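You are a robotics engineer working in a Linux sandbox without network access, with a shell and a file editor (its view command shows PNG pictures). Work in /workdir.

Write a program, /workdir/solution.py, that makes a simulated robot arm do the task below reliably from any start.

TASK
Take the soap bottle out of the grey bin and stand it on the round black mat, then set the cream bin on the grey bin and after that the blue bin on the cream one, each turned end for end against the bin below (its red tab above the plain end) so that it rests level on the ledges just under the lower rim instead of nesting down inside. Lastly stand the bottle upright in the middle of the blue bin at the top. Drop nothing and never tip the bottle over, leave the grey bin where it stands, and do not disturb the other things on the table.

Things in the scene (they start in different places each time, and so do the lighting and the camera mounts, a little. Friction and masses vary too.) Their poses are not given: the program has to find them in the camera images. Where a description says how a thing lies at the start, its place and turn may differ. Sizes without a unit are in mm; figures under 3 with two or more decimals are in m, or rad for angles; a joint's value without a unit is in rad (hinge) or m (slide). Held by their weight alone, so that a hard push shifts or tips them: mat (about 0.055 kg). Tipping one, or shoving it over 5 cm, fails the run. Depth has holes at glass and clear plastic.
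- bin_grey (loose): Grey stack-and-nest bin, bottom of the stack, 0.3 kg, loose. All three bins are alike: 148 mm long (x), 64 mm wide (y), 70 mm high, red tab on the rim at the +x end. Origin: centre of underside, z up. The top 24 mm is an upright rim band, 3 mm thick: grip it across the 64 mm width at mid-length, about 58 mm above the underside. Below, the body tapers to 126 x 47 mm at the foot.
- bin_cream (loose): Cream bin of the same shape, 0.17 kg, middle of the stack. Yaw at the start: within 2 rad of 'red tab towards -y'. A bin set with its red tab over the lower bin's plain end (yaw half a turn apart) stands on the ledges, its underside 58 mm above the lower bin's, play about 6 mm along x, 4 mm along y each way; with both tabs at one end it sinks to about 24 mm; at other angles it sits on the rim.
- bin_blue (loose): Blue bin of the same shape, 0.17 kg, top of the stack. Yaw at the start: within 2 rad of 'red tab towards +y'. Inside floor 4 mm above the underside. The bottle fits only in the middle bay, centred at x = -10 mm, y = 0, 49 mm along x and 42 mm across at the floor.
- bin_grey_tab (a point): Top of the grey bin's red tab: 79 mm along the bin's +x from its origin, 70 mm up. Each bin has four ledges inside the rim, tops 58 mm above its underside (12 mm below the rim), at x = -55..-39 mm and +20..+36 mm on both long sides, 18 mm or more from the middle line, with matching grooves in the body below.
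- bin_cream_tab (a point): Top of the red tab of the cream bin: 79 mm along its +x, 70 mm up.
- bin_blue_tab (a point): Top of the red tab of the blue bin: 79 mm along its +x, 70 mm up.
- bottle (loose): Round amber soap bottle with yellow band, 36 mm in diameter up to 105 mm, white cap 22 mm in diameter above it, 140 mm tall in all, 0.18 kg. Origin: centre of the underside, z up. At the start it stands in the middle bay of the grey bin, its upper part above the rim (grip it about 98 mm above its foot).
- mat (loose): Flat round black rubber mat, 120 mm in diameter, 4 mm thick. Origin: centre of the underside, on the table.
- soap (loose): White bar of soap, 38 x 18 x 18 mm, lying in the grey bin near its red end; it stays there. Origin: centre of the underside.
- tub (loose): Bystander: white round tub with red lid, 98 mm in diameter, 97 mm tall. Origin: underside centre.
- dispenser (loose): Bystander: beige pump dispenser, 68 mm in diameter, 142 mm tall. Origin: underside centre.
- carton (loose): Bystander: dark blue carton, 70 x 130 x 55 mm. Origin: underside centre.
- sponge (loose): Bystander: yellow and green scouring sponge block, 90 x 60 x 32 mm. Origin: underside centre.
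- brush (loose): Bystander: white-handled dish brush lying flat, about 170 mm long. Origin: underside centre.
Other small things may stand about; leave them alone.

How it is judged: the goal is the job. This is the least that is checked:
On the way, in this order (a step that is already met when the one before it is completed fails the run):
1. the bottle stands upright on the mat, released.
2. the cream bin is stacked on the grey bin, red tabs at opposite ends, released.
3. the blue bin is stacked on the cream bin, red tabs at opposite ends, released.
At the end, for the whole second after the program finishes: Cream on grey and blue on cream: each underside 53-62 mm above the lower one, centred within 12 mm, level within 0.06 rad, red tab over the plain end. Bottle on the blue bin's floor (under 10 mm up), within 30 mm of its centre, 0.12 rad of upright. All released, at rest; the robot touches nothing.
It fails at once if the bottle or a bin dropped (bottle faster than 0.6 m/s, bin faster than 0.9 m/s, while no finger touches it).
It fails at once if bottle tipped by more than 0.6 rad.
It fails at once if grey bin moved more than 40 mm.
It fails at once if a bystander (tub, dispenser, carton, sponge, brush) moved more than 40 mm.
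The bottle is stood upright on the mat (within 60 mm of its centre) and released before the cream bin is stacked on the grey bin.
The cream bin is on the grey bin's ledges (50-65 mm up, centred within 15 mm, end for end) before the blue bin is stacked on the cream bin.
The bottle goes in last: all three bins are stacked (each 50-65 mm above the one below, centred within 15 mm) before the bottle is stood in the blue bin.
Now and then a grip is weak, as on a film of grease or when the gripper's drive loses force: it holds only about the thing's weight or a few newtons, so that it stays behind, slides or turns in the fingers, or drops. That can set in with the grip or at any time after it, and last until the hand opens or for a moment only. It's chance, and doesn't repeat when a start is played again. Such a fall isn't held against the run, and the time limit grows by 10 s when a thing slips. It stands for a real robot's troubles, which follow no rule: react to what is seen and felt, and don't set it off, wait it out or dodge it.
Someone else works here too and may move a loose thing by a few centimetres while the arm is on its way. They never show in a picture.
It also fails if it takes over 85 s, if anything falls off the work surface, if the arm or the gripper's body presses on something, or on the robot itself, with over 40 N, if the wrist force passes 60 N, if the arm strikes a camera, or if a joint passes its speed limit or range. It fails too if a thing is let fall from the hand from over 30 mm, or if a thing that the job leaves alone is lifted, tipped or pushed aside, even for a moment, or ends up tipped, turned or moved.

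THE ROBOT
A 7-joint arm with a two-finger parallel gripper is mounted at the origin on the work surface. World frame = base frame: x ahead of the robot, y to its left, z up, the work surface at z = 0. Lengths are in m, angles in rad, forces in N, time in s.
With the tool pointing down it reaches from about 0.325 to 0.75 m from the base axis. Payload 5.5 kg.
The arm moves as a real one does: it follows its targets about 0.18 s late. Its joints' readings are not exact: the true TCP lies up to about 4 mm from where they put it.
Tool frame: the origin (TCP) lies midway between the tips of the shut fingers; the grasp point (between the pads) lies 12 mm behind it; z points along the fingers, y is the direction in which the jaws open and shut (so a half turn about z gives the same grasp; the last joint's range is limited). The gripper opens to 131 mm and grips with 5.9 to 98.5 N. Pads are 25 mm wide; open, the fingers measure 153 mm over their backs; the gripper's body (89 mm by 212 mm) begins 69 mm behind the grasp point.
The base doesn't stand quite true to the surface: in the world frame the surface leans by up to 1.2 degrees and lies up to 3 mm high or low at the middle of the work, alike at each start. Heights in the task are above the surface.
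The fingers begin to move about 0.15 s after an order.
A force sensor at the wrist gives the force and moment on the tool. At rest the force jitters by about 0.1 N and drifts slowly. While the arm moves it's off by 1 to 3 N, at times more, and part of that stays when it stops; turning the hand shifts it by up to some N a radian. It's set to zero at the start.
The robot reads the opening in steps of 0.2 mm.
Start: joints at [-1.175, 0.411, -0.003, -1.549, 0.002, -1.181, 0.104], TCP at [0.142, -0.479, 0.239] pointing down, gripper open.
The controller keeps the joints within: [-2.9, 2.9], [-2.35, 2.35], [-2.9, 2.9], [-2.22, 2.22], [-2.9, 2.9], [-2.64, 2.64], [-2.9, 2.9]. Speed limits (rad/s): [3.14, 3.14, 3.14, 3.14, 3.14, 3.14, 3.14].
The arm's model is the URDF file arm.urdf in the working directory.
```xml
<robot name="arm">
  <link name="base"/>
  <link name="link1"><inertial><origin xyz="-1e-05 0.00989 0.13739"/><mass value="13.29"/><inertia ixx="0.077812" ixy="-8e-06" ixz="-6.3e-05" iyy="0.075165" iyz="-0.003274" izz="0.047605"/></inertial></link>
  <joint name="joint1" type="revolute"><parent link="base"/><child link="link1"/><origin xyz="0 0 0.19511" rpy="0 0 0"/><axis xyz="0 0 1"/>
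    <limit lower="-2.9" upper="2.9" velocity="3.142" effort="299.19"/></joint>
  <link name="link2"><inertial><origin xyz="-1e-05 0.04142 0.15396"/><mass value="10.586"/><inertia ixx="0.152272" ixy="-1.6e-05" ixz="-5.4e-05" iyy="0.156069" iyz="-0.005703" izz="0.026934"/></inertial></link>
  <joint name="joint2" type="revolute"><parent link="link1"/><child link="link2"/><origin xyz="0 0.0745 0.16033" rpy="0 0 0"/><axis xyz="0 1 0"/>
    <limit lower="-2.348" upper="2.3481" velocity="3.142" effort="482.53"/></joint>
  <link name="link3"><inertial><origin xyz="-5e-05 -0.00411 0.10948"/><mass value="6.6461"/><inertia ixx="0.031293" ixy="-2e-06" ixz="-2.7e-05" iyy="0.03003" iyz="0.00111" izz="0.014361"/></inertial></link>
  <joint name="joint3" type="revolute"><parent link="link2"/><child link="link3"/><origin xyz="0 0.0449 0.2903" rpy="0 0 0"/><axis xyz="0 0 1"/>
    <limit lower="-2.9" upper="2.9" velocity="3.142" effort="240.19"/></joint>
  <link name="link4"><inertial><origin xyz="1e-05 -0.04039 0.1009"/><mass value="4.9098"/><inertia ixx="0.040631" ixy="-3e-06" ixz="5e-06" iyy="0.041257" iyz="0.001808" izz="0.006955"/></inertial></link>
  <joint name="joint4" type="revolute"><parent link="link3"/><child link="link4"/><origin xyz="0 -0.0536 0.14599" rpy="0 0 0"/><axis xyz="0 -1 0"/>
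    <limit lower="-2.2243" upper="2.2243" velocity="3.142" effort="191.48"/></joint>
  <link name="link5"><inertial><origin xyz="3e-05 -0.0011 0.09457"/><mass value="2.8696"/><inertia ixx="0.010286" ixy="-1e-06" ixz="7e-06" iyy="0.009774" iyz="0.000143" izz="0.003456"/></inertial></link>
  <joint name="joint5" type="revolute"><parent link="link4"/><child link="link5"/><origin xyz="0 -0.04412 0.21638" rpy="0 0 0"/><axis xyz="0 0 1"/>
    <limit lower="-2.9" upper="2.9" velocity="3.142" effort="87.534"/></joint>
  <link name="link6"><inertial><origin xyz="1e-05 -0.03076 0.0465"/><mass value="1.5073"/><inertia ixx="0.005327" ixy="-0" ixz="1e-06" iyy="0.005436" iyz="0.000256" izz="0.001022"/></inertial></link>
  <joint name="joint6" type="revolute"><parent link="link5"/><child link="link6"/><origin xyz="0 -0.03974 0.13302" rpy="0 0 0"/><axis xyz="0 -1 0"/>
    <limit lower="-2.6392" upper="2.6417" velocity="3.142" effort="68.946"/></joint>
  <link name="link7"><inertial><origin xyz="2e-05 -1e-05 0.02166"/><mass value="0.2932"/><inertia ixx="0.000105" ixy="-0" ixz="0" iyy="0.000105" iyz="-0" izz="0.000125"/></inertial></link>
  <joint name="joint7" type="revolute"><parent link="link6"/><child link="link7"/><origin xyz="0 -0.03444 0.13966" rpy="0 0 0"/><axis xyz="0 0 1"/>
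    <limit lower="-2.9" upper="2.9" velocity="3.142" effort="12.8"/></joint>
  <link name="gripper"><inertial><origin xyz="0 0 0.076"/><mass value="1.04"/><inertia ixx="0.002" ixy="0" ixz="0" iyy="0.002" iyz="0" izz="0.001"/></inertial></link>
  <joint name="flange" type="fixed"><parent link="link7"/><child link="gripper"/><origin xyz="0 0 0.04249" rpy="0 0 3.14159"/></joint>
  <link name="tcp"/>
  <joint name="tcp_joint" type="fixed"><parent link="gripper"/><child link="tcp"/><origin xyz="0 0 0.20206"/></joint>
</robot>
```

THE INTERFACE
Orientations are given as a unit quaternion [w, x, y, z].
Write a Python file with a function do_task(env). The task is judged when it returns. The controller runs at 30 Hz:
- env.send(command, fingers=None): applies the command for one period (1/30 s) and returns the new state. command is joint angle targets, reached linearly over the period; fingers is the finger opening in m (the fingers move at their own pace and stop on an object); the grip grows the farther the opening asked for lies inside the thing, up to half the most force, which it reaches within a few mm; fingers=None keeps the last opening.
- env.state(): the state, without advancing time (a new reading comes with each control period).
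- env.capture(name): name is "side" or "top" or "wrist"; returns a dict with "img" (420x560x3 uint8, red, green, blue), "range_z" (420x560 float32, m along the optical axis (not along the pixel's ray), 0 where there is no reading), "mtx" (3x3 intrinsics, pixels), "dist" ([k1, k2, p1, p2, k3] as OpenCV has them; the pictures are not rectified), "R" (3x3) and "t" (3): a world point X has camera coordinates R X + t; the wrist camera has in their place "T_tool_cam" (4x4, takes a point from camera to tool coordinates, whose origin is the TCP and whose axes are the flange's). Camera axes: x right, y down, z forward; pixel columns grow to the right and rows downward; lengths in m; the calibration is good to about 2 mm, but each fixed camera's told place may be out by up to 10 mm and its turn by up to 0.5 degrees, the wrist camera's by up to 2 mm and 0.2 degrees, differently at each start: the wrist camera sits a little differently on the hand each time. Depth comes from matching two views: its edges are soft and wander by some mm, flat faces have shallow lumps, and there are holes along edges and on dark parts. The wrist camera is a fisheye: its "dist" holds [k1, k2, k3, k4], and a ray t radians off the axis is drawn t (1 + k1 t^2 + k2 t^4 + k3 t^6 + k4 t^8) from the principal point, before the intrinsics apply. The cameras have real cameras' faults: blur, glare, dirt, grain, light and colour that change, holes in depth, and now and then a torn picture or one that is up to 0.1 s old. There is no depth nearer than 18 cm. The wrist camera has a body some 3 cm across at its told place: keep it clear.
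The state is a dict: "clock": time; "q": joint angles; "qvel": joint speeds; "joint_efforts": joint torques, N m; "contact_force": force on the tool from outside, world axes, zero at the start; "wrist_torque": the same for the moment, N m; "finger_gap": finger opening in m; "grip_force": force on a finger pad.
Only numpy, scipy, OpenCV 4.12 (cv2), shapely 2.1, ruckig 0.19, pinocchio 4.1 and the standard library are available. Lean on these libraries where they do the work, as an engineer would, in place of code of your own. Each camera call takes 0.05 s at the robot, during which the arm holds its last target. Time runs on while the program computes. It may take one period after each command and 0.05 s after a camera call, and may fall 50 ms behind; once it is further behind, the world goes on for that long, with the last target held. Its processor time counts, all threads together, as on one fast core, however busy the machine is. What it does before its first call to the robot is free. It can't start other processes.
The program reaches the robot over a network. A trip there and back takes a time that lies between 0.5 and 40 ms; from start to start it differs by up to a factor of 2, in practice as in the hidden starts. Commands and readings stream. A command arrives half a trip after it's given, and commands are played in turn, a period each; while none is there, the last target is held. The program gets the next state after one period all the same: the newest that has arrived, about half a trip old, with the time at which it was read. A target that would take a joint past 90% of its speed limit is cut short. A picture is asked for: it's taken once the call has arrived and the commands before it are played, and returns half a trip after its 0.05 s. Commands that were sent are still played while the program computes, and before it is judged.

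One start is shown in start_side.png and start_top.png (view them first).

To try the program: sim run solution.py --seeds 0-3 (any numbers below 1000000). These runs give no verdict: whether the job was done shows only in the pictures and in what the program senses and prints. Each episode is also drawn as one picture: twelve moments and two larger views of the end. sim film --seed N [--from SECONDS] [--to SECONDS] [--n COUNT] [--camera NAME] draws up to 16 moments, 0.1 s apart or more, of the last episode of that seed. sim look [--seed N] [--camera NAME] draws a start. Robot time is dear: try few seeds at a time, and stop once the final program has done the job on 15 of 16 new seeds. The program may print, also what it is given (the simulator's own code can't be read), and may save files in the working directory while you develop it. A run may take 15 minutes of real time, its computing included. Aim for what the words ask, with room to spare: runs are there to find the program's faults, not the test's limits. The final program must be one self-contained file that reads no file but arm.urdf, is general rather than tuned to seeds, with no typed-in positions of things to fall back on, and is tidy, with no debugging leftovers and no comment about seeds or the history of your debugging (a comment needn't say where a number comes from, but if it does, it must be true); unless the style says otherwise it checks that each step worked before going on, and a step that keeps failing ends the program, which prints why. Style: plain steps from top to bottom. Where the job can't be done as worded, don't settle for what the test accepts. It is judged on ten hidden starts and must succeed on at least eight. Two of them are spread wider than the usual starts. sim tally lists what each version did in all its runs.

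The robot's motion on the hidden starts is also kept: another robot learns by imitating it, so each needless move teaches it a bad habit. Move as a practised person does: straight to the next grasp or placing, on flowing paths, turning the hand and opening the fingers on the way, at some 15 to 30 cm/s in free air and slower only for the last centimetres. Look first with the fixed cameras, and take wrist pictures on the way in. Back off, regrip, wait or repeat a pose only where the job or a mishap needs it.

View /workdir/start_side.png

View /workdir/start_top.png

```bash
cd /workdir; ls -la; sim --help; sim run --help; sim look --help; sim film --help; nproc; python3 -V; python3 -c "import matplotlib"
```

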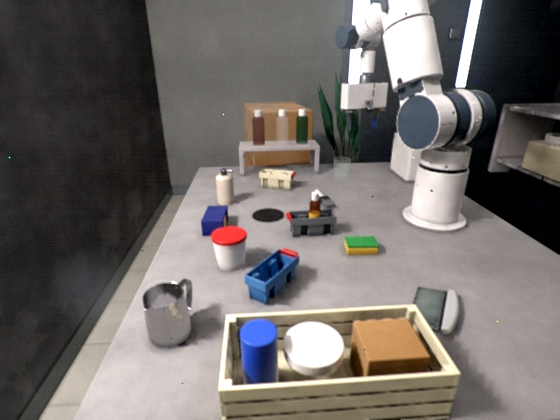

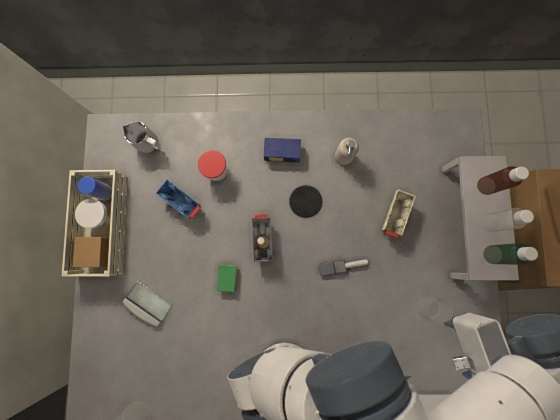

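```text
total 600
drwxr-xr-x  3 agent agent   4096 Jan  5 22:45 .
drwxr-xr-x 23 root  root    4096 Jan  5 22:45 ..
-rw-r--r--  1 agent agent   3505 Jan  1  1970 arm.urdf
drwxr-xr-x  2 agent agent   4096 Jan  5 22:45 pics
-rw-r--r--  1 agent agent 322577 Jan  1  1970 start_side.png
-rw-r--r--  1 agent agent 274282 Jan  1  1970 start_top.png
usage: sim [-h] {run,look,film,tally} ...

positional arguments:
  {run,look,film,tally}

options:
  -h, --help            show this help message and exit
usage: sim run [-h] [--seeds SEEDS] [--film] program

positional arguments:
  program

options:
  -h, --help     show this help message and exit
  --seeds SEEDS
  --film
usage: sim look [-h] [--seed SEED] [--camera CAMERA]

options:
  -h, --help       show this help message and exit
  --seed SEED
  --camera CAMERA
usage: sim film [-h] [--seed SEED] [--from START] [--to STOP] [--n N]
                [--camera CAMERA]

options:
  -h, --help       show this help message and exit
  --seed SEED
  --from START
  --to STOP
  --n N
  --camera CAMERA
4
Python 3.13.15
Traceback (most recent call last):
  File "<string>", line 1, in <module>
    import matplotlib
ModuleNotFoundError: No module named 'matplotlib'
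```

```bash
cd /workdir; cat arm.urdf | head -5; for s in 1 2 3 4; do sim look --seed $s --camera top; done; sim look --seed 1 --camera wrist; sim look --seed 5; ls pics; sim tally
```

```text
<robot name="arm">
  <link name="base"/>
  <link name="link1"><inertial><origin xyz="-1e-05 0.00989 0.13739"/><mass value="13.29"/><inertia ixx="0.077812" ixy="-8e-06" ixz="-6.3e-05" iyy="0.075165" iyz="-0.003274" izz="0.047605"/></inertial></link>
  <joint name="joint1" type="revolute"><parent link="base"/><child link="link1"/><origin xyz="0 0 0.19511" rpy="0 0 0"/><axis xyz="0 0 1"/>
    <limit lower="-2.9" upper="2.9" velocity="3.142" effort="299.19"/></joint>
picture: /workdir/pics/look_1.png
picture: /workdir/pics/look_2.png
picture: /workdir/pics/look_3.png
picture: /workdir/pics/look_4.png
picture: /workdir/pics/look_5.png
picture: /workdir/pics/look_6.png
look_1.png
look_2.png
look_3.png
look_4.png
look_5.png
look_6.png
no runs yet
```

```bash
cd /workdir; python3 -c "
import cv2,numpy as np
I=[cv2.imread(f'pics/look_{i}.png') for i in range(1,7)]
print([i.shape for i in I])
I=[cv2.resize(i,(560,420)) for i in I]
cv2.imwrite('m.png',np.vstack([np.hstack(I[:3]),np.hstack(I[3:])]))"
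```

View /workdir/m.png

```text
[(420, 560, 3), (420, 560, 3), (420, 560, 3), (420, 560, 3), (420, 560, 3), (420, 560, 3)]
```

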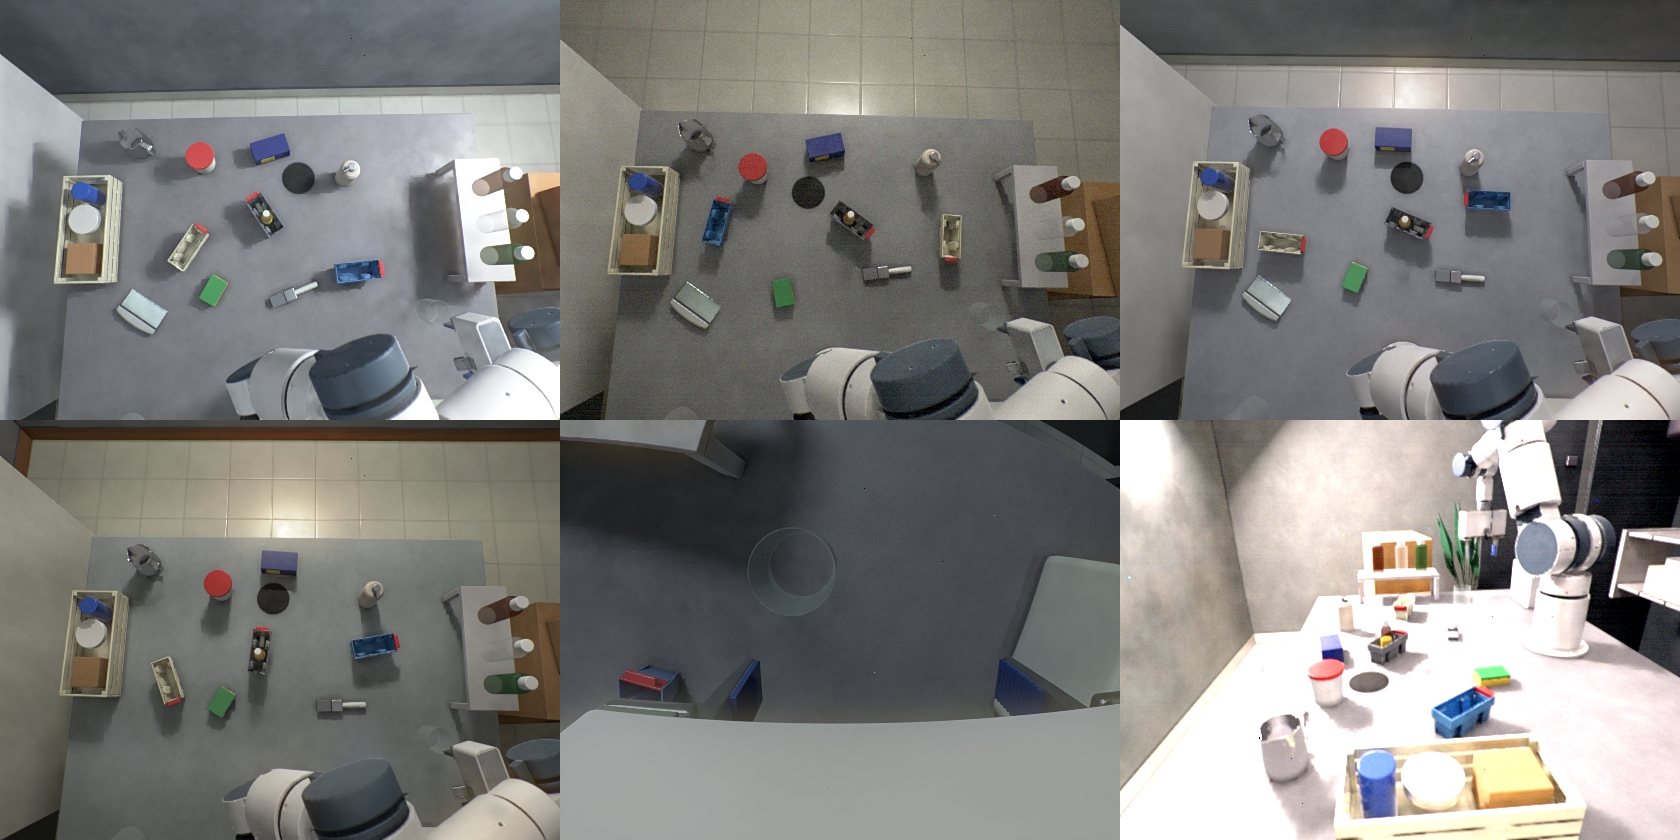

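```bash
cd /workdir; mkdir -p dev data; cat > dev/p0.py <<'E'
import pickle,time,numpy as np
def do_task(env):
    d={'s':env.state()}
    for n in ('top','side','wrist'):
        d[n]=[env.capture(n) for _ in range(2 if n=='top' else 1)]
    f='data/s_%d.pkl'%int(d['top'][0]['img'].sum())
    pickle.dump(d,open(f,'wb')); print(f)
E
time sim run dev/p0.py --seeds 0-11; ls data; sim tally
```

```text
seed 0: ran (1.64 s)
  peaks (forces smoothed over 0.04 s; joint_speed as a share of its limit): {'wrist_N': 0.3, 'joint_speed': 0.0}
  printed:
    data/s_91081782.pkl
seed 1: ran (1.63 s)
  peaks (forces smoothed over 0.04 s; joint_speed as a share of its limit): {'wrist_N': 0.3, 'joint_speed': 0.0}
  printed:
    data/s_92617054.pkl
seed 2: ran (1.6 s)
  peaks (forces smoothed over 0.04 s; joint_speed as a share of its limit): {'wrist_N': 0.3, 'joint_speed': 0.0}
  printed:
    data/s_77034357.pkl
seed 3: ran (1.59 s)
  peaks (forces smoothed over 0.04 s; joint_speed as a share of its limit): {'wrist_N': 0.3, 'joint_speed': 0.0}
  printed:
    data/s_81995371.pkl
seed 4: ran (1.58 s)
  peaks (forces smoothed over 0.04 s; joint_speed as a share of its limit): {'wrist_N': 0.3, 'joint_speed': 0.0}
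  printed:
    data/s_74243678.pkl
seed 5: ran (1.61 s)
  peaks (forces smoothed over 0.04 s; joint_speed as a share of its limit): {'wrist_N': 0.3, 'joint_speed': 0.0}
  printed:
    data/s_99066471.pkl
seed 6: ran (1.61 s)
  peaks (forces smoothed over 0.04 s; joint_speed as a share of its limit): {'wrist_N': 0.3, 'joint_speed': 0.0}
  printed:
    data/s_72655310.pkl
seed 7: ran (1.62 s)
  peaks (forces smoothed over 0.04 s; joint_speed as a share of its limit): {'wrist_N': 0.3, 'joint_speed': 0.0}
  printed:
    data/s_83327696.pkl
seed 8: ran (1.62 s)
  peaks (forces smoothed over 0.04 s; joint_speed as a share of its limit): {'wrist_N': 0.3, 'joint_speed': 0.0}
  printed:
    data/s_60866452.pkl
seed 9: ran (1.63 s)
  peaks (forces smoothed over 0.04 s; joint_speed as a share of its limit): {'wrist_N': 0.3, 'joint_speed': 0.0}
  printed:
    data/s_131722368.pkl
seed 10: ran (1.63 s)
  peaks (forces smoothed over 0.04 s; joint_speed as a share of its limit): {'wrist_N': 0.3, 'joint_speed': 0.0}
  printed:
    data/s_95510629.pkl
seed 11: ran (1.64 s)
  peaks (forces smoothed over 0.04 s; joint_speed as a share of its limit): {'wrist_N': 0.3, 'joint_speed': 0.0}
  printed:
    data/s_131694574.pkl
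12 run
s_131694574.pkl
s_131722368.pkl
s_60866452.pkl
s_72655310.pkl
s_74243678.pkl
s_77034357.pkl
s_81995371.pkl
s_83327696.pkl
s_91081782.pkl
s_92617054.pkl
s_95510629.pkl
s_99066471.pkl
version 1, dev/p0.py: 12 runs, on seeds 0-11; peak wrist force 0 N, highest fall 0 mm, largest shift of a thing to be left alone 0 mm
The program as it stands hasn't run.

real	0m14.445s
user	0m0.023s
sys	0m0.008s
```

```bash
cd /workdir/data; i=0; for f in 91081782 92617054 77034357 81995371 74243678 99066471 72655310 83327696 60866452 131722368 95510629 131694574; do mv s_$f.pkl start$i.pkl; i=$((i+1)); done; cd ..
cat > dev/v0.py <<'E'
import pickle,numpy as np,cv2
np.set_printoptions(precision=4,suppress=True)
d=pickle.load(open('data/start0.pkl','rb'))
print(d['s'])
for n in ('top','side','wrist'):
    print(n,{k:v for k,v in d[n][0].items() if k not in('img','range_z')})
    c=d[n][0]
    if 'R' in c: print(-np.array(c['R']).T@c['t'])
T=[];H=[]
for i in range(12):
    d=pickle.load(open(f'data/start{i}.pkl','rb'));c=d['top'][0]
    uv=np.stack(np.meshgrid(np.arange(560.),np.arange(420.)),-1).reshape(-1,1,2)
    r=cv2.undistortPoints(uv,np.array(c['mtx']),np.array(c['dist'])).reshape(420,560,2)
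    P=np.dstack([r,np.ones((420,560))])*c['range_z'][...,None]
    W=(P-c['t'])@np.array(c['R'])
    h=cv2.applyColorMap(np.clip((W[...,2]+.03)/.16*255,0,255).astype(np.uint8),cv2.COLORMAP_TURBO);h[c['range_z']==0]=0
    f=lambda a:cv2.resize(a[120:320,130:450],None,fx=2,fy=2,interpolation=cv2.INTER_NEAREST)
    T.append(f(c['img'][...,::-1]));H.append(f(h))
g=lambda L:np.vstack([np.hstack(L[i:i+3]) for i in range(0,12,3)])
cv2.imwrite('m.png',g(T));cv2.imwrite('m2.png',g(H))
E
python3 dev/v0.py
```

View /workdir/m.png

View /workdir/m2.png

```text
{'clock': 0.0, 'q': array([-1.1752,  0.4182, -0.002 , -1.5493,  0.0028, -1.1811,  0.1039]), 'qvel': array([-0.0004, -0.0016, -0.0014, -0.0004,  0.0002,  0.0003, -0.    ]), 'joint_efforts': array([ -0.9526, -57.3334,  -5.2094,  29.8558,  -1.9009,  -0.0299,
         0.0303]), 'contact_force': array([0., 0., 0.]), 'wrist_torque': array([-0.003 , -0.0019, -0.0045]), 'grip_force': 0.0, 'finger_gap': 0.131047}
top {'mtx': array([[344.4087,   0.    , 277.54  ],
       [  0.    , 343.9537, 210.83  ],
       [  0.    ,   0.    ,   1.    ]]), 'dist': array([-0.0497,  0.0598, -0.0006,  0.0012, -0.021 ]), 'R': array([[-0.0101, -0.9999, -0.0071],
       [-0.9854,  0.0112, -0.1697],
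       [ 0.1698,  0.0053, -0.9855]]), 't': array([0.0049, 0.5733, 1.1175])}
[ 0.3752 -0.0074  1.1986]
side {'mtx': array([[342.4925,   0.    , 279.115 ],
       [  0.    , 342.0987, 208.6513],
       [  0.    ,   0.    ,   1.    ]]), 'dist': array([-0.0547,  0.0615,  0.0004,  0.0008, -0.0205]), 'R': array([[-0.9983,  0.0566,  0.0152],
       [ 0.0082,  0.3914, -0.9202],
       [-0.058 , -0.9185, -0.3912]]), 't': array([0.5682, 0.0558, 1.2062])}
[0.6367 1.0539 0.5145]
wrist {'mtx': array([[366.8875,   0.    , 279.5   ],
       [  0.    , 366.625 , 209.5   ],
       [  0.    ,   0.    ,   1.    ]]), 'dist': array([-0.012,  0.   ,  0.   ,  0.   ]), 'T_tool_cam': array([[ 0.0004, -0.9708, -0.24  ,  0.0718],
       [ 1.    ,  0.0005, -0.0002, -0.0239],
       [ 0.0003, -0.24  ,  0.9708, -0.1823],
       [ 0.    ,  0.    ,  0.    ,  1.    ]])}
```

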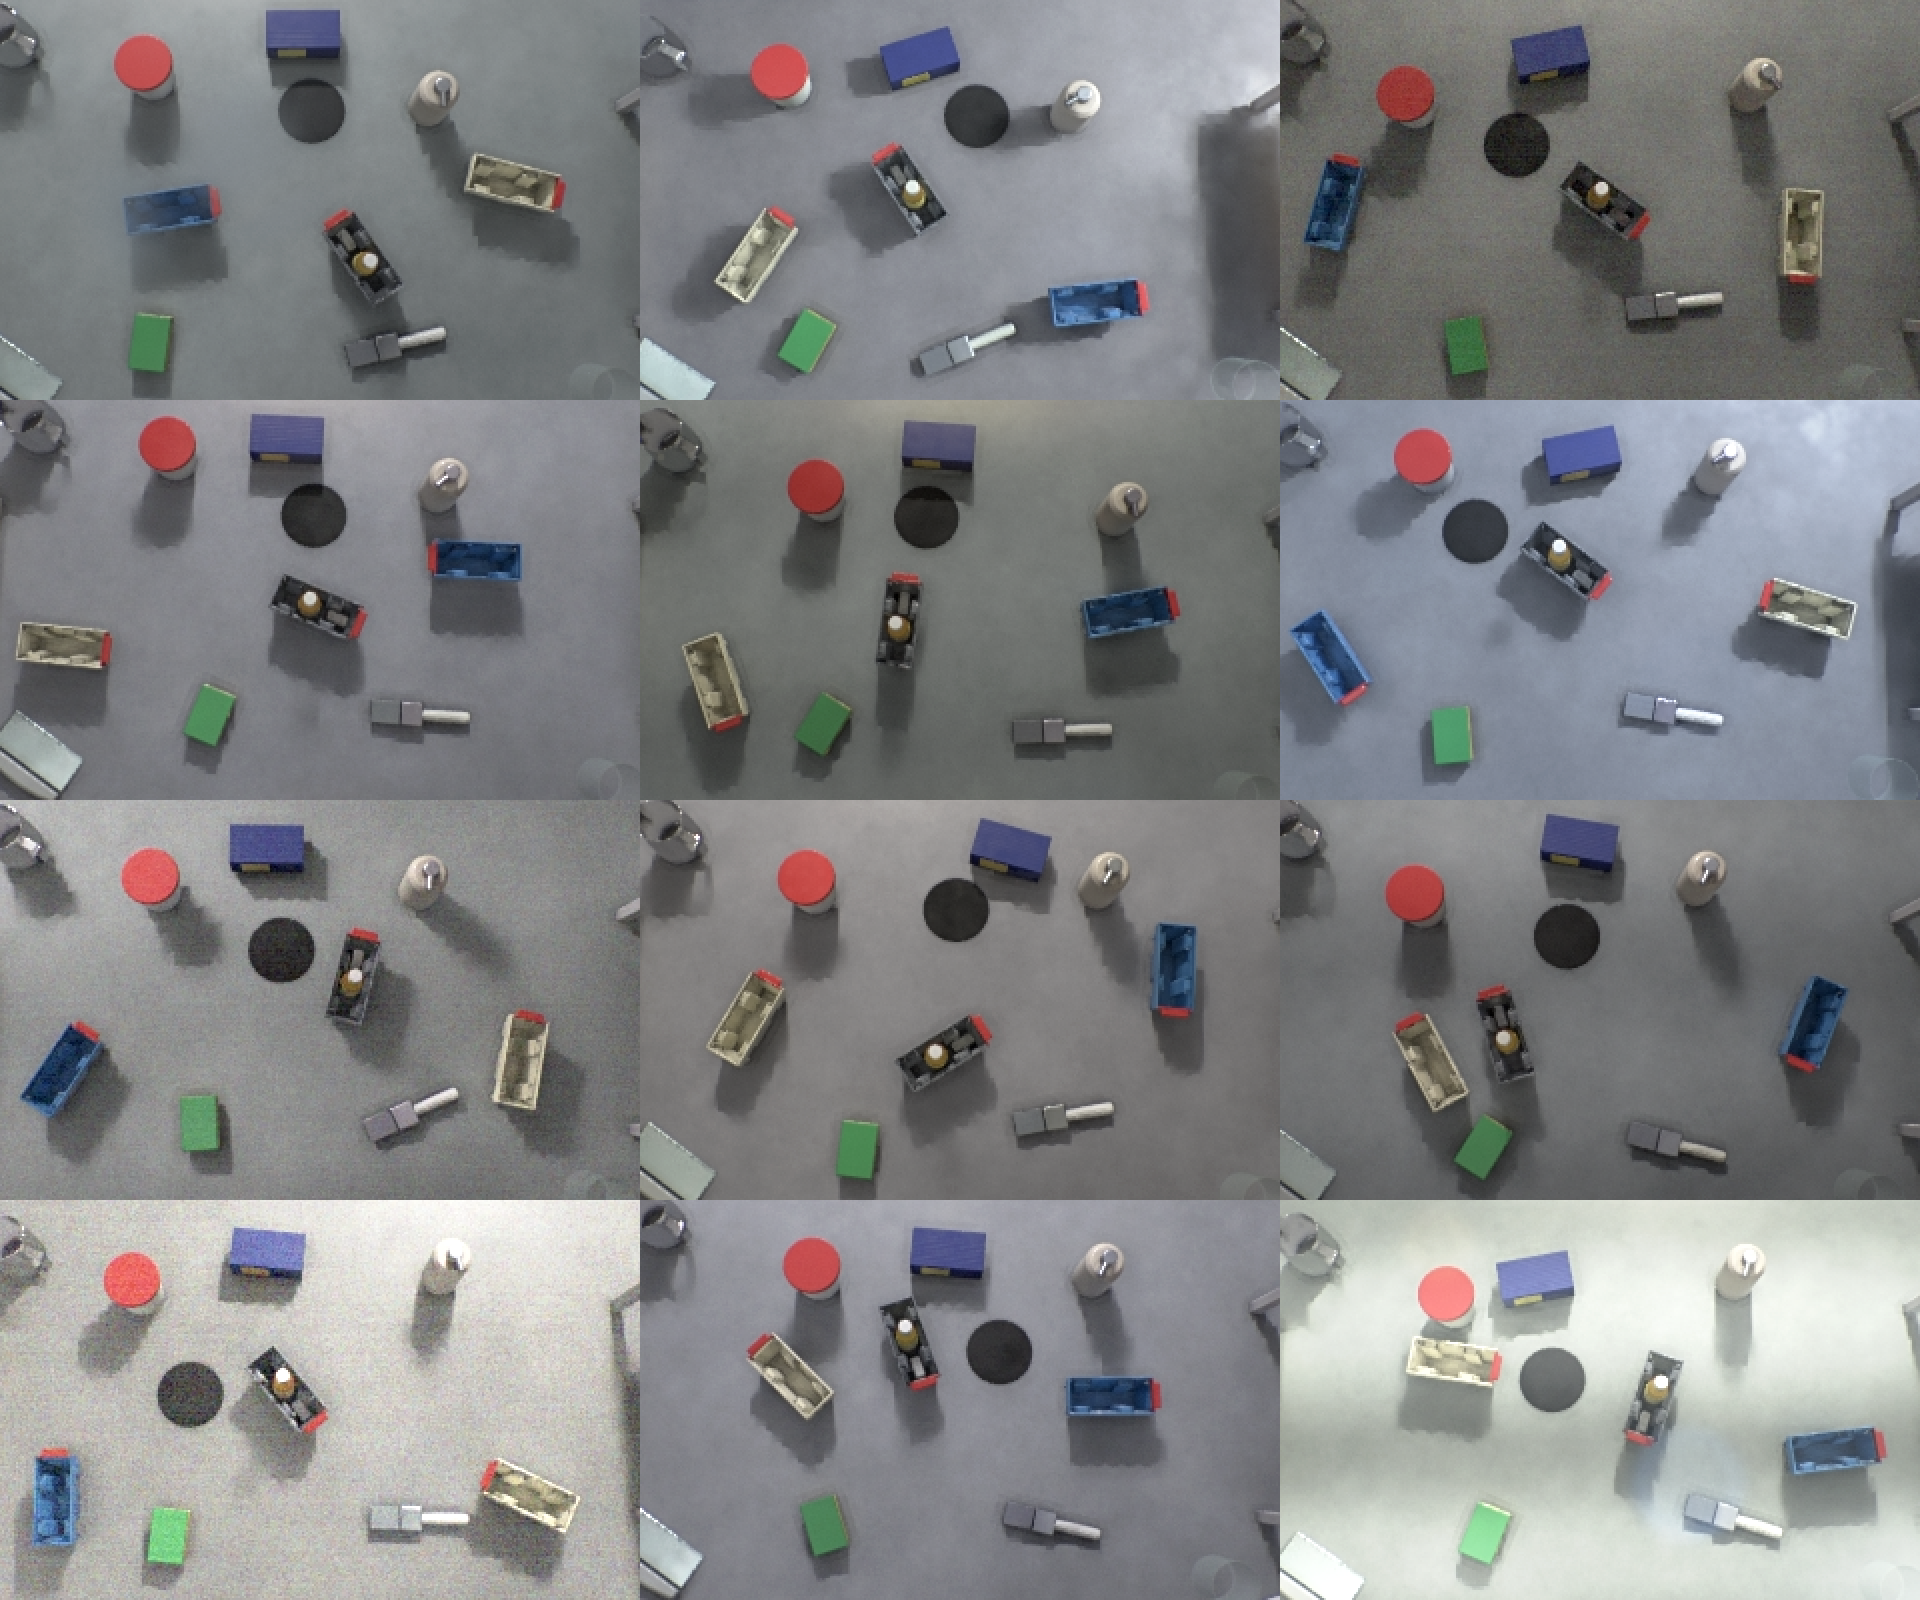

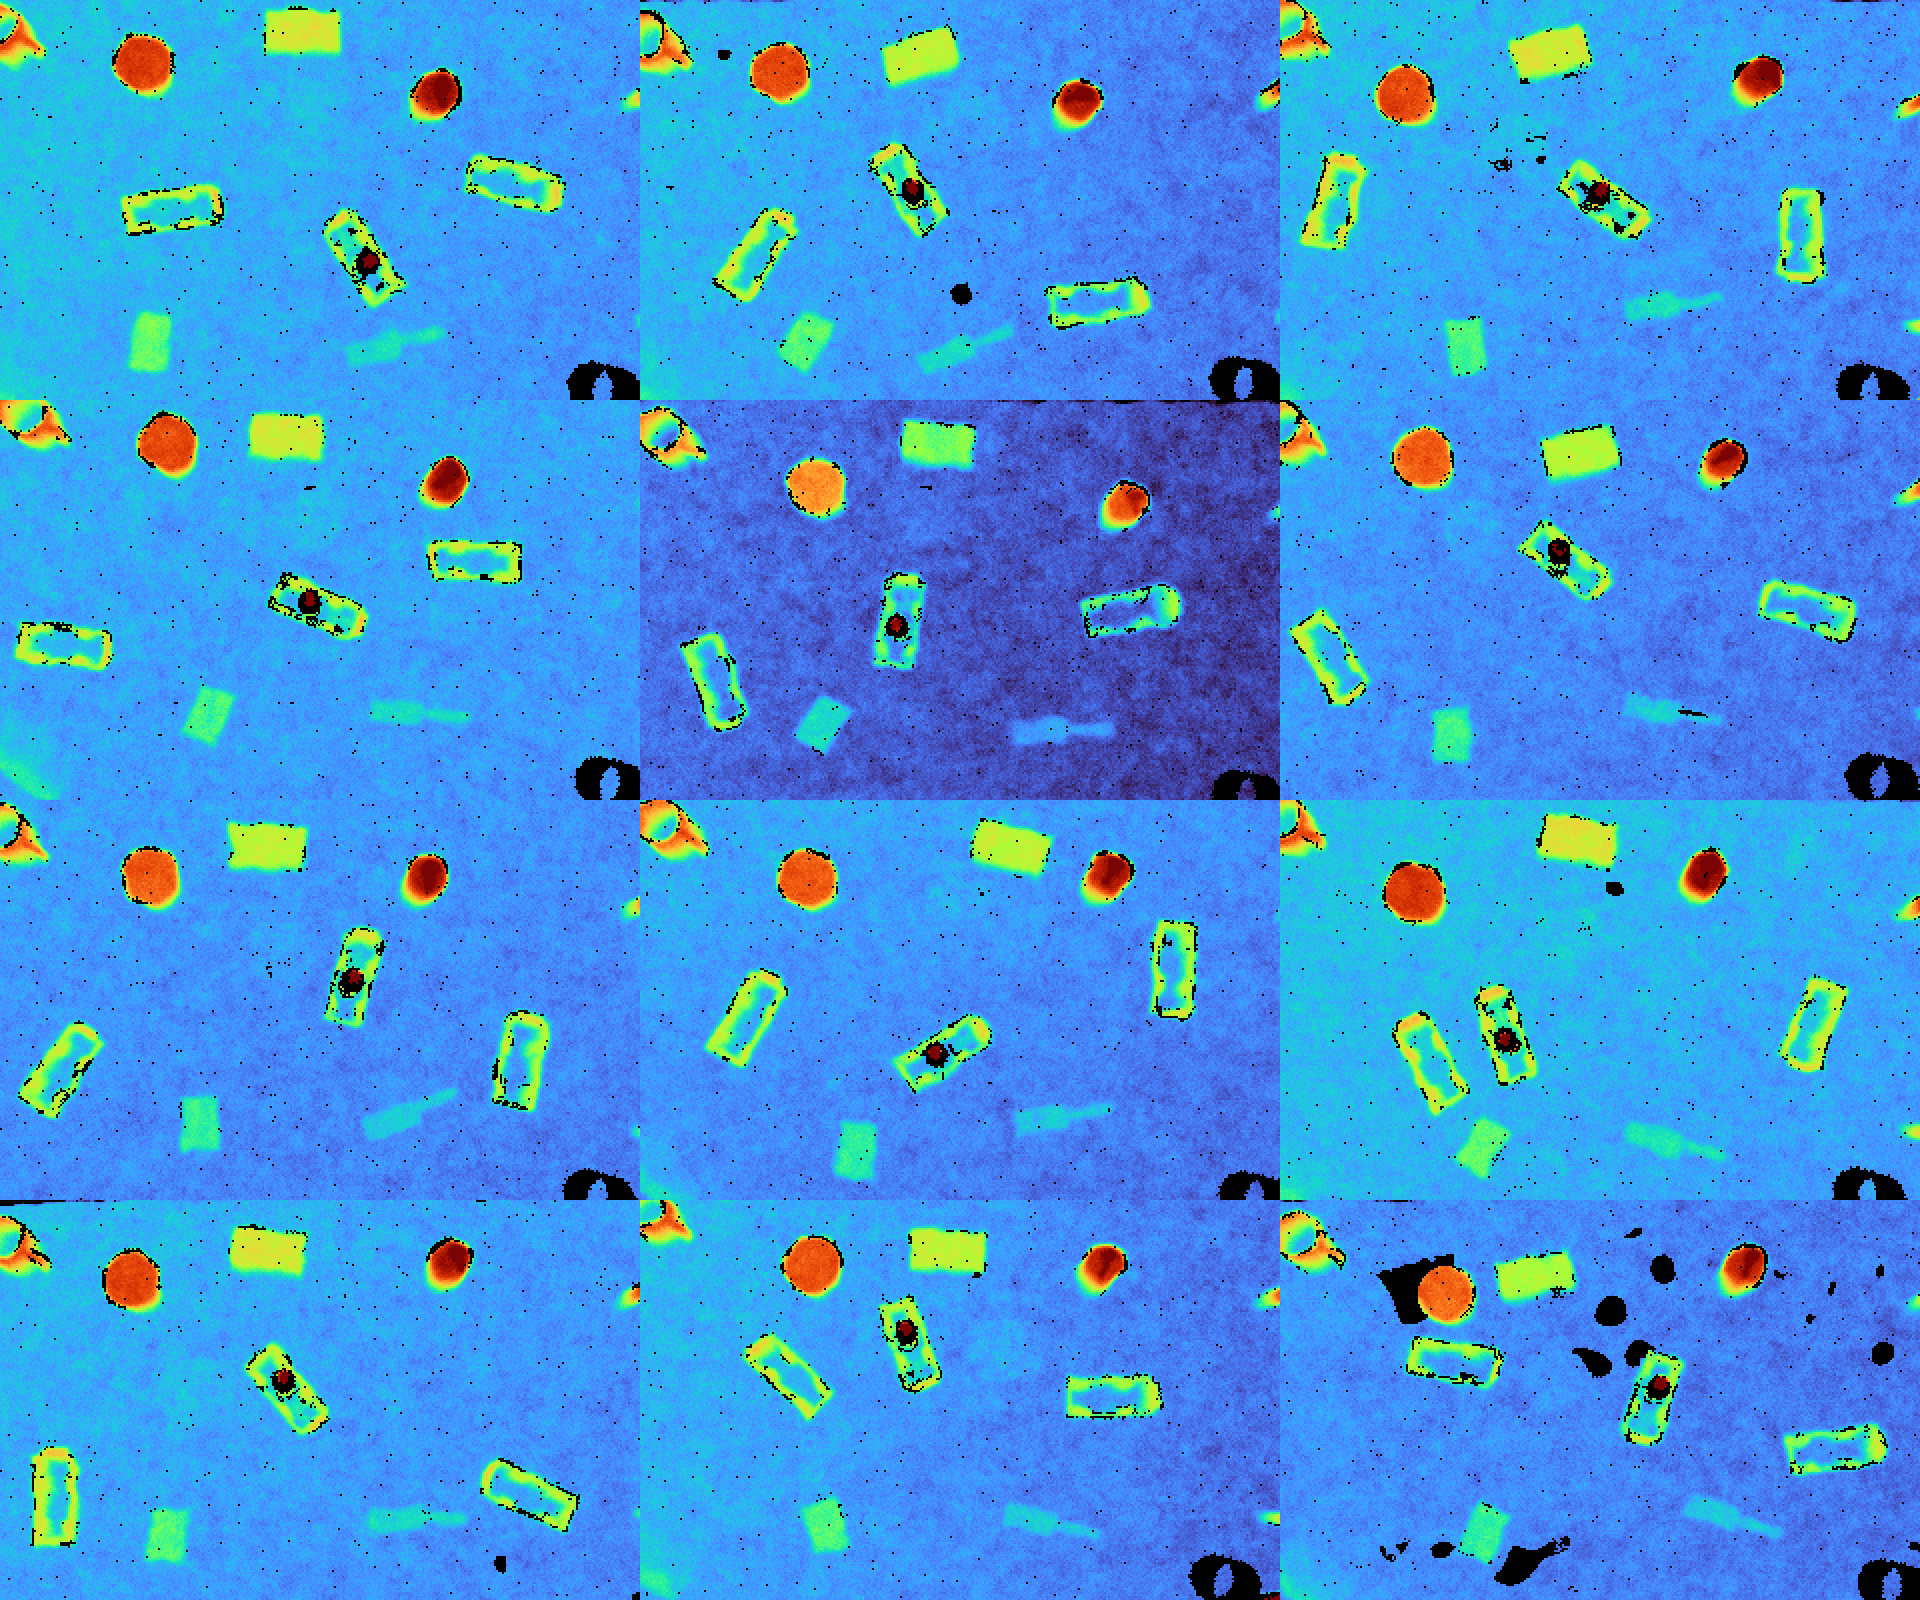

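```bash
cd /workdir; cat > dev/v1.py <<'E'
import pickle,numpy as np,cv2,pinocchio as pin
np.set_printoptions(precision=4,suppress=True,linewidth=150)
m=pin.buildModelFromUrdf('arm.urdf');D=m.createData();F=m.getFrameId('tcp')
def fk(q):
    pin.framesForwardKinematics(m,D,q);return D.oMf[F].homogeneous.copy()
uv=np.stack(np.meshgrid(np.arange(560.),np.arange(420.)),-1).reshape(-1,1,2)
for i in range(12):
    d=pickle.load(open(f'data/start{i}.pkl','rb'))
    if i==0: print(fk(d['s']['q']))
    out=[]
    for n in('top','side','wrist'):
        c=d[n][0]
        if n=='wrist':
            r=cv2.fisheye.undistortPoints(uv,c['mtx'],c['dist']);T=fk(d['s']['q'])@c['T_tool_cam']
        else:
            r=cv2.undistortPoints(uv,c['mtx'],c['dist']);T=np.eye(4);T[:3,:3]=c['R'].T;T[:3,3]=-c['R'].T@c['t']
        z=c['range_z'].ravel();P=np.c_[r[:,0],np.ones(len(z))]*z[:,None];W=P[z>0]@T[:3,:3].T+T[:3,3]
        W=W[abs(W[:,2])<.04]
        if n!='wrist': W=W[(W[:,0]>.2)&(W[:,0]<.85)&(abs(W[:,1])<.5)]
        A=np.c_[W[:,0]-.5,W[:,1],np.ones(len(W))];k=np.ones(len(W),bool)
        for th in(.02,.01,.006,.005):
            p=np.linalg.lstsq(A[k],W[k,2],rcond=None)[0];e=A@p-W[:,2];k=abs(e)<th
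        out.append(np.r_[p,e[k].std()]*1000)
    print(i,*[o.round(1) for o in out],d['wrist'][0]['T_tool_cam'][:3,3],fk(d['s']['q'])[:3,3])
E
python3 dev/v1.py
python3 - <<'E'
import pickle,numpy as np,cv2
I=[pickle.load(open(f'/workdir/data/start{i}.pkl','rb'))['wrist'][0]['img'][...,::-1] for i in range(12)]
cv2.imwrite('/workdir/m.png',np.vstack([np.hstack(I[i:i+3]) for i in range(0,12,3)]))
E
```

View /workdir/m.png

```text
[[ 0.2848 -0.9586 -0.0011  0.1428]
 [-0.9586 -0.2848  0.0071 -0.4783]
 [-0.0071 -0.001  -1.      0.2349]
 [ 0.      0.      0.      1.    ]]
0 [ 4.6 10.6  6.1  2.5] [-0.3 12.7 -7.5  2. ] [5.5 5.3 3.1 0.9] [ 0.0718 -0.0239 -0.1823] [ 0.1428 -0.4783  0.2349]
1 [ 3.5 16.   1.5  2.5] [2.3 5.5 1.9 2. ] [ 3.5  4.8 -0.3  0.9] [ 0.0718 -0.0239 -0.1823] [ 0.1428 -0.4783  0.2349]
2 [10.3  9.6  3.3  2.5] [13.8 11.2 -5.6  2. ] [ 1.6  3.5 -2.5  0.9] [ 0.0718 -0.0239 -0.1823] [ 0.1428 -0.4783  0.2349]
3 [5.5 3.2 4.2 2.5] [ 7.7 -0.4  6.6  2. ] [4.2 5.4 1.5 0.9] [ 0.0718 -0.0239 -0.1823] [ 0.1428 -0.4783  0.2349]
4 [  5.9  11.6 -13.7   2.5] [ 0.7 11.2 -6.5  2. ] [ 3.2  5.1 -0.8  0.9] [ 0.0718 -0.0239 -0.1823] [ 0.1428 -0.4783  0.2349]
5 [ 5.5  8.8 -2.4  2.5] [ 9.2 13.7 -4.1  2. ] [ 2.9  3.7 -0.2  0.9] [ 0.0718 -0.0239 -0.1823] [ 0.1428 -0.4783  0.2349]
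6 [ 8.   3.7 -0.7  2.5] [13.7  7.9  4.   1.9] [3.9 5.3 1.8 0.9] [ 0.0718 -0.0239 -0.1823] [ 0.1428 -0.4783  0.2349]
7 [13.2  7.7 -1.3  2.5] [5.2 9.4 0.5 2. ] [1.8 5.5 0.4 0.9] [ 0.0718 -0.0239 -0.1823] [ 0.1428 -0.4783  0.2349]
8 [6.1 7.  7.9 2.5] [3.2 4.3 7.8 2.1] [ 1.2  3.8 -0.1  0.9] [ 0.0718 -0.0239 -0.1823] [ 0.1428 -0.4783  0.2349]
9 [8.4 7.4 3.5 2.5] [  4.1  15.  -12.8   2. ] [3.1 1.9 0.9 1. ] [ 0.0718 -0.0239 -0.1823] [ 0.1428 -0.4783  0.2349]
10 [ 4.6 15.1  0.9  2.5] [ 2.8 14.4 -6.3  2. ] [ 4.5  4.4 -1.1  0.9] [ 0.0718 -0.0239 -0.1823] [ 0.1428 -0.4783  0.2349]
11 [ 1.9  7.3 -3.   2.5] [ 7.1 10.2  9.3  2.1] [ 0.1  3.5 -2.4  0.9] [ 0.0718 -0.0239 -0.1823] [ 0.1428 -0.4783  0.2349]
```

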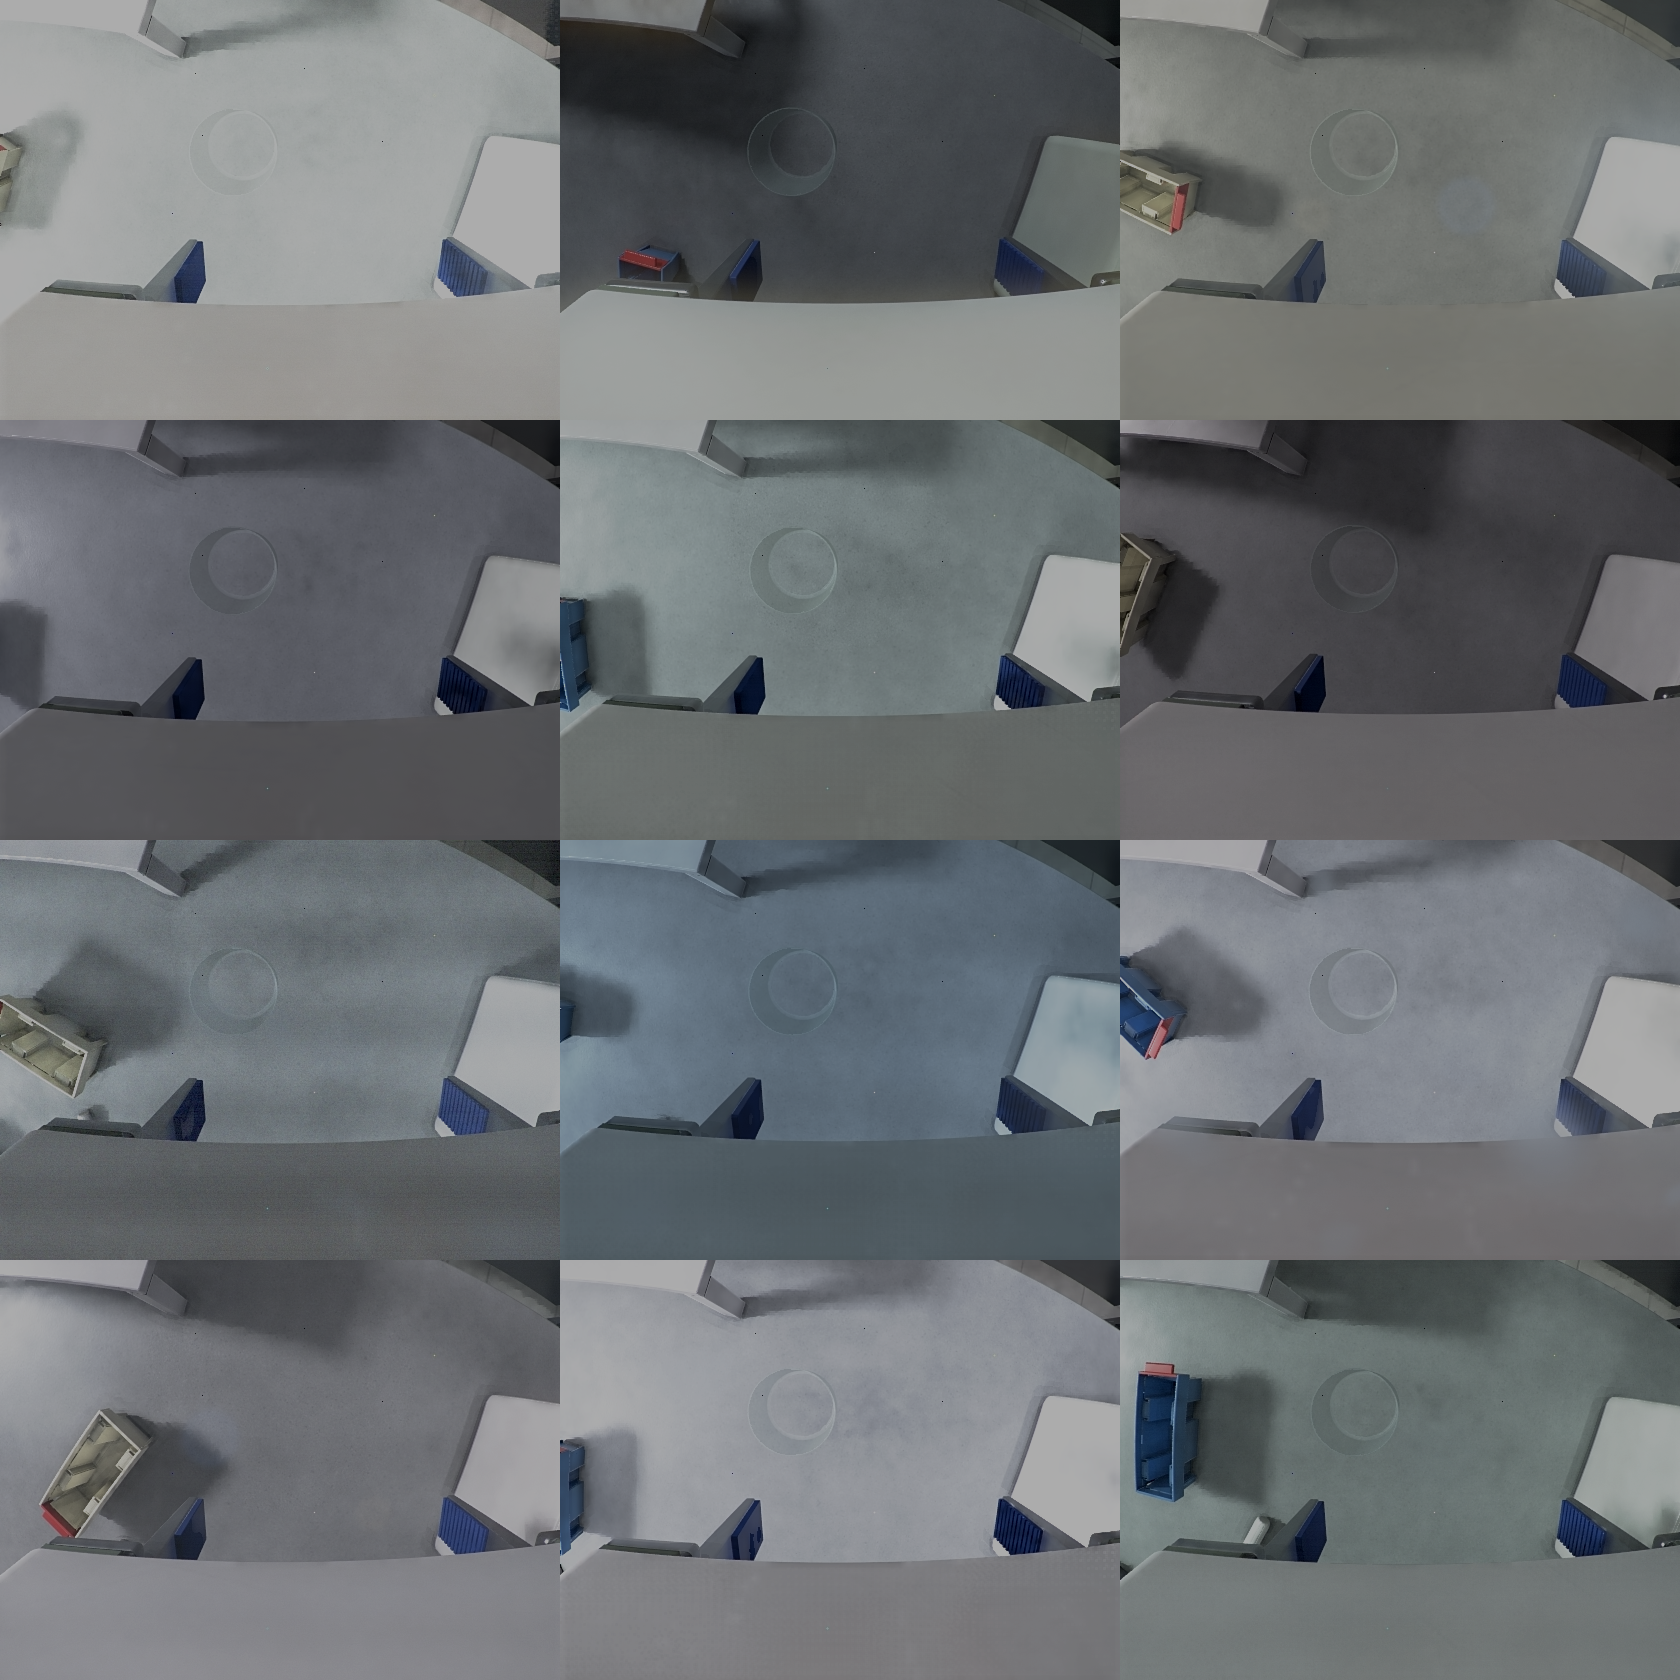

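```bash
cd /workdir; cat > dev/base0.py <<'E'
import numpy as np, cv2, pinocchio as pin, pickle, time
cv2.setNumThreads(1)
M=pin.buildModelFromUrdf('arm.urdf');D=M.createData();F=M.getFrameId('tcp')
def fk(q):
    pin.framesForwardKinematics(M,D,q);return D.oMf[F].homogeneous.copy()
def wrap(a): return (a+np.pi)%(2*np.pi)-np.pi
def tool(p):
    c,s=np.cos(p[3]),np.sin(p[3]);T=np.eye(4);T[:3,:3]=[[c,s,0],[s,-c,0],[0,0,-1]];T[:3,3]=p[:3];return T
def ik(T,q):
    q=q.copy();I=[0,1,3,4,5,6]
    for _ in range(8):
        C=fk(q);e=np.r_[T[:3,3]-C[:3,3],pin.log3(T[:3,:3]@C[:3,:3].T)]
        if abs(e).max()<1e-6:break
        J=pin.computeFrameJacobian(M,D,q,F,pin.LOCAL_WORLD_ALIGNED)[:,I]
        q[I]+=J.T@np.linalg.solve(J@J.T+1e-5*np.eye(6),e)
    return q
UV=np.stack(np.meshgrid(np.arange(560.),np.arange(420.)),-1).reshape(-1,1,2)
def coarse(c):
    r=cv2.undistortPoints(UV,c['mtx'],c['dist']).reshape(420,560,2)
    ray=np.dstack([r,np.ones((420,560))])@c['R'];o=-c['R'].T@c['t']
    W=o+ray*c['range_z'][...,None];ok=(c['range_z']>0)&(W[...,0]>.2)&(W[...,0]<.85)&(abs(W[...,1])<.52)
    P=W[ok&(abs(W[...,2])<.04)];A=np.c_[P[:,:2],np.ones(len(P))];k=np.ones(len(P),bool)
    for th in(.02,.01,.006,.005):
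        p=np.linalg.lstsq(A[k],P[k,2],rcond=None)[0];k=abs(A@p-P[:,2])<th
    h=W[...,2]-W[...,:2]@p[:2]-p[2]
    m=cv2.morphologyEx((ok&(h>.04)&(h<.085)).astype(np.uint8),cv2.MORPH_CLOSE,np.ones((5,5)))
    n,L=cv2.connectedComponents(m);I=c['img'].astype(float);out=[]
    for i in range(1,n):
        s=(L==i)&ok&(h>.04)
        if s.sum()<100:continue
        (x,y),(a,b),t=cv2.minAreaRect((W[s][:,:2]*1000).astype(np.float32));t=np.radians(t)
        if a<b:a,b,t=b,a,t+np.pi/2
        red=s&(I[...,0]>1.6*I[...,1])
        if not(135<a<185 and 55<b<90) or red.sum()<8:continue
        ctr=np.array([x,y])/1000
        if (W[red][:,:2].mean(0)-ctr)@[np.cos(t),np.sin(t)]<0:t+=np.pi
        out.append((np.r_[ctr-.005*np.array([np.cos(t),np.sin(t)]),wrap(t)],np.median(I[s],0)))
    out.sort(key=lambda b:b[1][2]/b[1][0])
    return dict(zip(('cream','grey','blue'),[b[0] for b in out]))
E
cat dev/base0.py > dev/p1.py; cat >> dev/p1.py <<'E'
def do_task(env):
    B=coarse(env.capture('top'));print(B)
    s=env.state();q=s['q'].copy();T=fk(q);p=np.r_[T[:3,3],np.arctan2(T[1,0],T[0,0])]
    log=[];pics=[]
    def go(g,f=None,v=.2,hold=10):
        nonlocal p,q
        g=np.array(g);n=int(30*max(.5,1.5*np.linalg.norm((g-p)[:3])/v,abs(g[3]-p[3])))
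        for i in range(1,n+1+hold):
            u=min(1,i/n);u=u**3*(10-15*u+6*u*u);q=ik(tool(p+u*(g-p)),q);log.append((q,env.send(q,f)))
        p=g
    def snap(tag):
        a=env.state();c=env.capture('wrist');b=env.state();pics.append((tag,c,b,a['clock']))
    for n in('grey','blue','cream'):
        x,y,a=B[n];a0=np.arctan2(y,x);a=a0+wrap(2*(a-a0))/2
        go([x,y,.2,a],.095);snap(n+'_hi')
        go([x,y,.15 if n=='grey' else .11,a]);snap(n+'_lo')
        if n!='cream':go([x,y,.2,a],hold=0)
    go([x,y,.046,a],v=.08);snap('at');go(p,.055,hold=15);snap('grip');go([x,y,.21,a]);snap('held')
    gx,gy,ga=B['blue'];a0=np.arctan2(gy,gx);ga=a0+wrap(2*(ga-a0))/2
    o=tool([0,0,0,ga])[:2,:2]@[-.025,.025]
    go([gx+o[0],gy+o[1],.21,ga]);snap('peek_hi');go([gx+o[0],gy+o[1],.15,ga]);snap('peek_lo')
    pics.append(('top',env.capture('top'),env.state(),0))
    pickle.dump((B,log,pics),open('data/probe_%d.pkl'%int(B['grey'][0]*1000),'wb'))
E
python3 -c "
exec(open('dev/base0.py').read())
for i in range(12): print(i,{k:v.round(3).tolist() for k,v in coarse(pickle.load(open(f'data/start{i}.pkl','rb'))['top'][0]).items()})"; sim run dev/p1.py --seeds 1-2; ls data
```

```text
0 {'cream': [0.569, -0.369, -1.784], 'grey': [0.444, -0.111, 0.549], 'blue': [0.53, 0.212, -1.442]}
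1 {'cream': [0.444, 0.324, -0.583], 'grey': [0.551, 0.062, 0.536], 'blue': [0.353, -0.249, -1.49]}
2 {'cream': [0.495, -0.393, 3.082], 'grey': [0.547, -0.047, -2.214], 'blue': [0.529, 0.412, -0.305]}
3 {'cream': [0.433, 0.424, -1.609], 'grey': [0.512, -0.015, -1.931], 'blue': [0.594, -0.289, 1.592]}
4 {'cream': [0.401, 0.401, -2.728], 'grey': [0.503, 0.086, -0.112], 'blue': [0.529, -0.312, -1.471]}
5 {'cream': [0.509, -0.4, 1.218], 'grey': [0.6, 0.019, -2.263], 'blue': [0.442, 0.419, -2.59]}
6 {'cream': [0.442, -0.385, -0.231], 'grey': [0.585, -0.102, -0.27], 'blue': [0.42, 0.396, -0.544]}
7 {'cream': [0.497, 0.345, -0.46], 'grey': [0.45, 0.008, -0.991], 'blue': [0.61, -0.383, 3.07]}
8 {'cream': [0.418, 0.237, 0.399], 'grey': [0.508, -0.425, 2.764]}
9 {'cream': [0.378, -0.383, 1.134], 'grey': [0.573, 0.026, -2.511], 'blue': [0.393, 0.422, 0.003]}
10 {'cream': [0.553, 0.252, 0.842], 'grey': [0.617, 0.047, -2.787], 'blue': [0.533, -0.305, -1.534]}
11 {'cream': [0.604, 0.24, -1.719], 'grey': [0.537, -0.116, 2.807], 'blue': [0.442, -0.419, -1.435]}
seed 1: ran (29.04 s, 0.05 s of it while the program computed)
  peaks (forces smoothed over 0.04 s; joint_speed as a share of its limit): {'wrist_N': 3.56, 'joint_speed': 0.28}
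  printed:
    {'cream': array([ 0.44413384,  0.32433072, -0.58266316]), 'grey': array([0.55141136, 0.06243113, 0.53559805]), 'blue': array([ 0.35303784, -0.24893546, -1.48972546])}
seed 2: ran (32.33 s)
  peaks (forces smoothed over 0.04 s; joint_speed as a share of its limit): {'wrist_N': 3.67, 'joint_speed': 0.34}
  printed:
    {'cream': array([ 0.49512043, -0.39304433,  3.08168911]), 'grey': array([ 0.54749719, -0.04727744, -2.21362629]), 'blue': array([ 0.52906384,  0.41216353, -0.30451742])}
seed 1 drawn, picture: /workdir/pics/film_14_1.png
seed 2 drawn, picture: /workdir/pics/film_14_2.png
2 run
probe_547.pkl
probe_551.pkl
start0.pkl
start1.pkl
start10.pkl
start11.pkl
start2.pkl
start3.pkl
start4.pkl
start5.pkl
start6.pkl
start7.pkl
start8.pkl
start9.pkl
```

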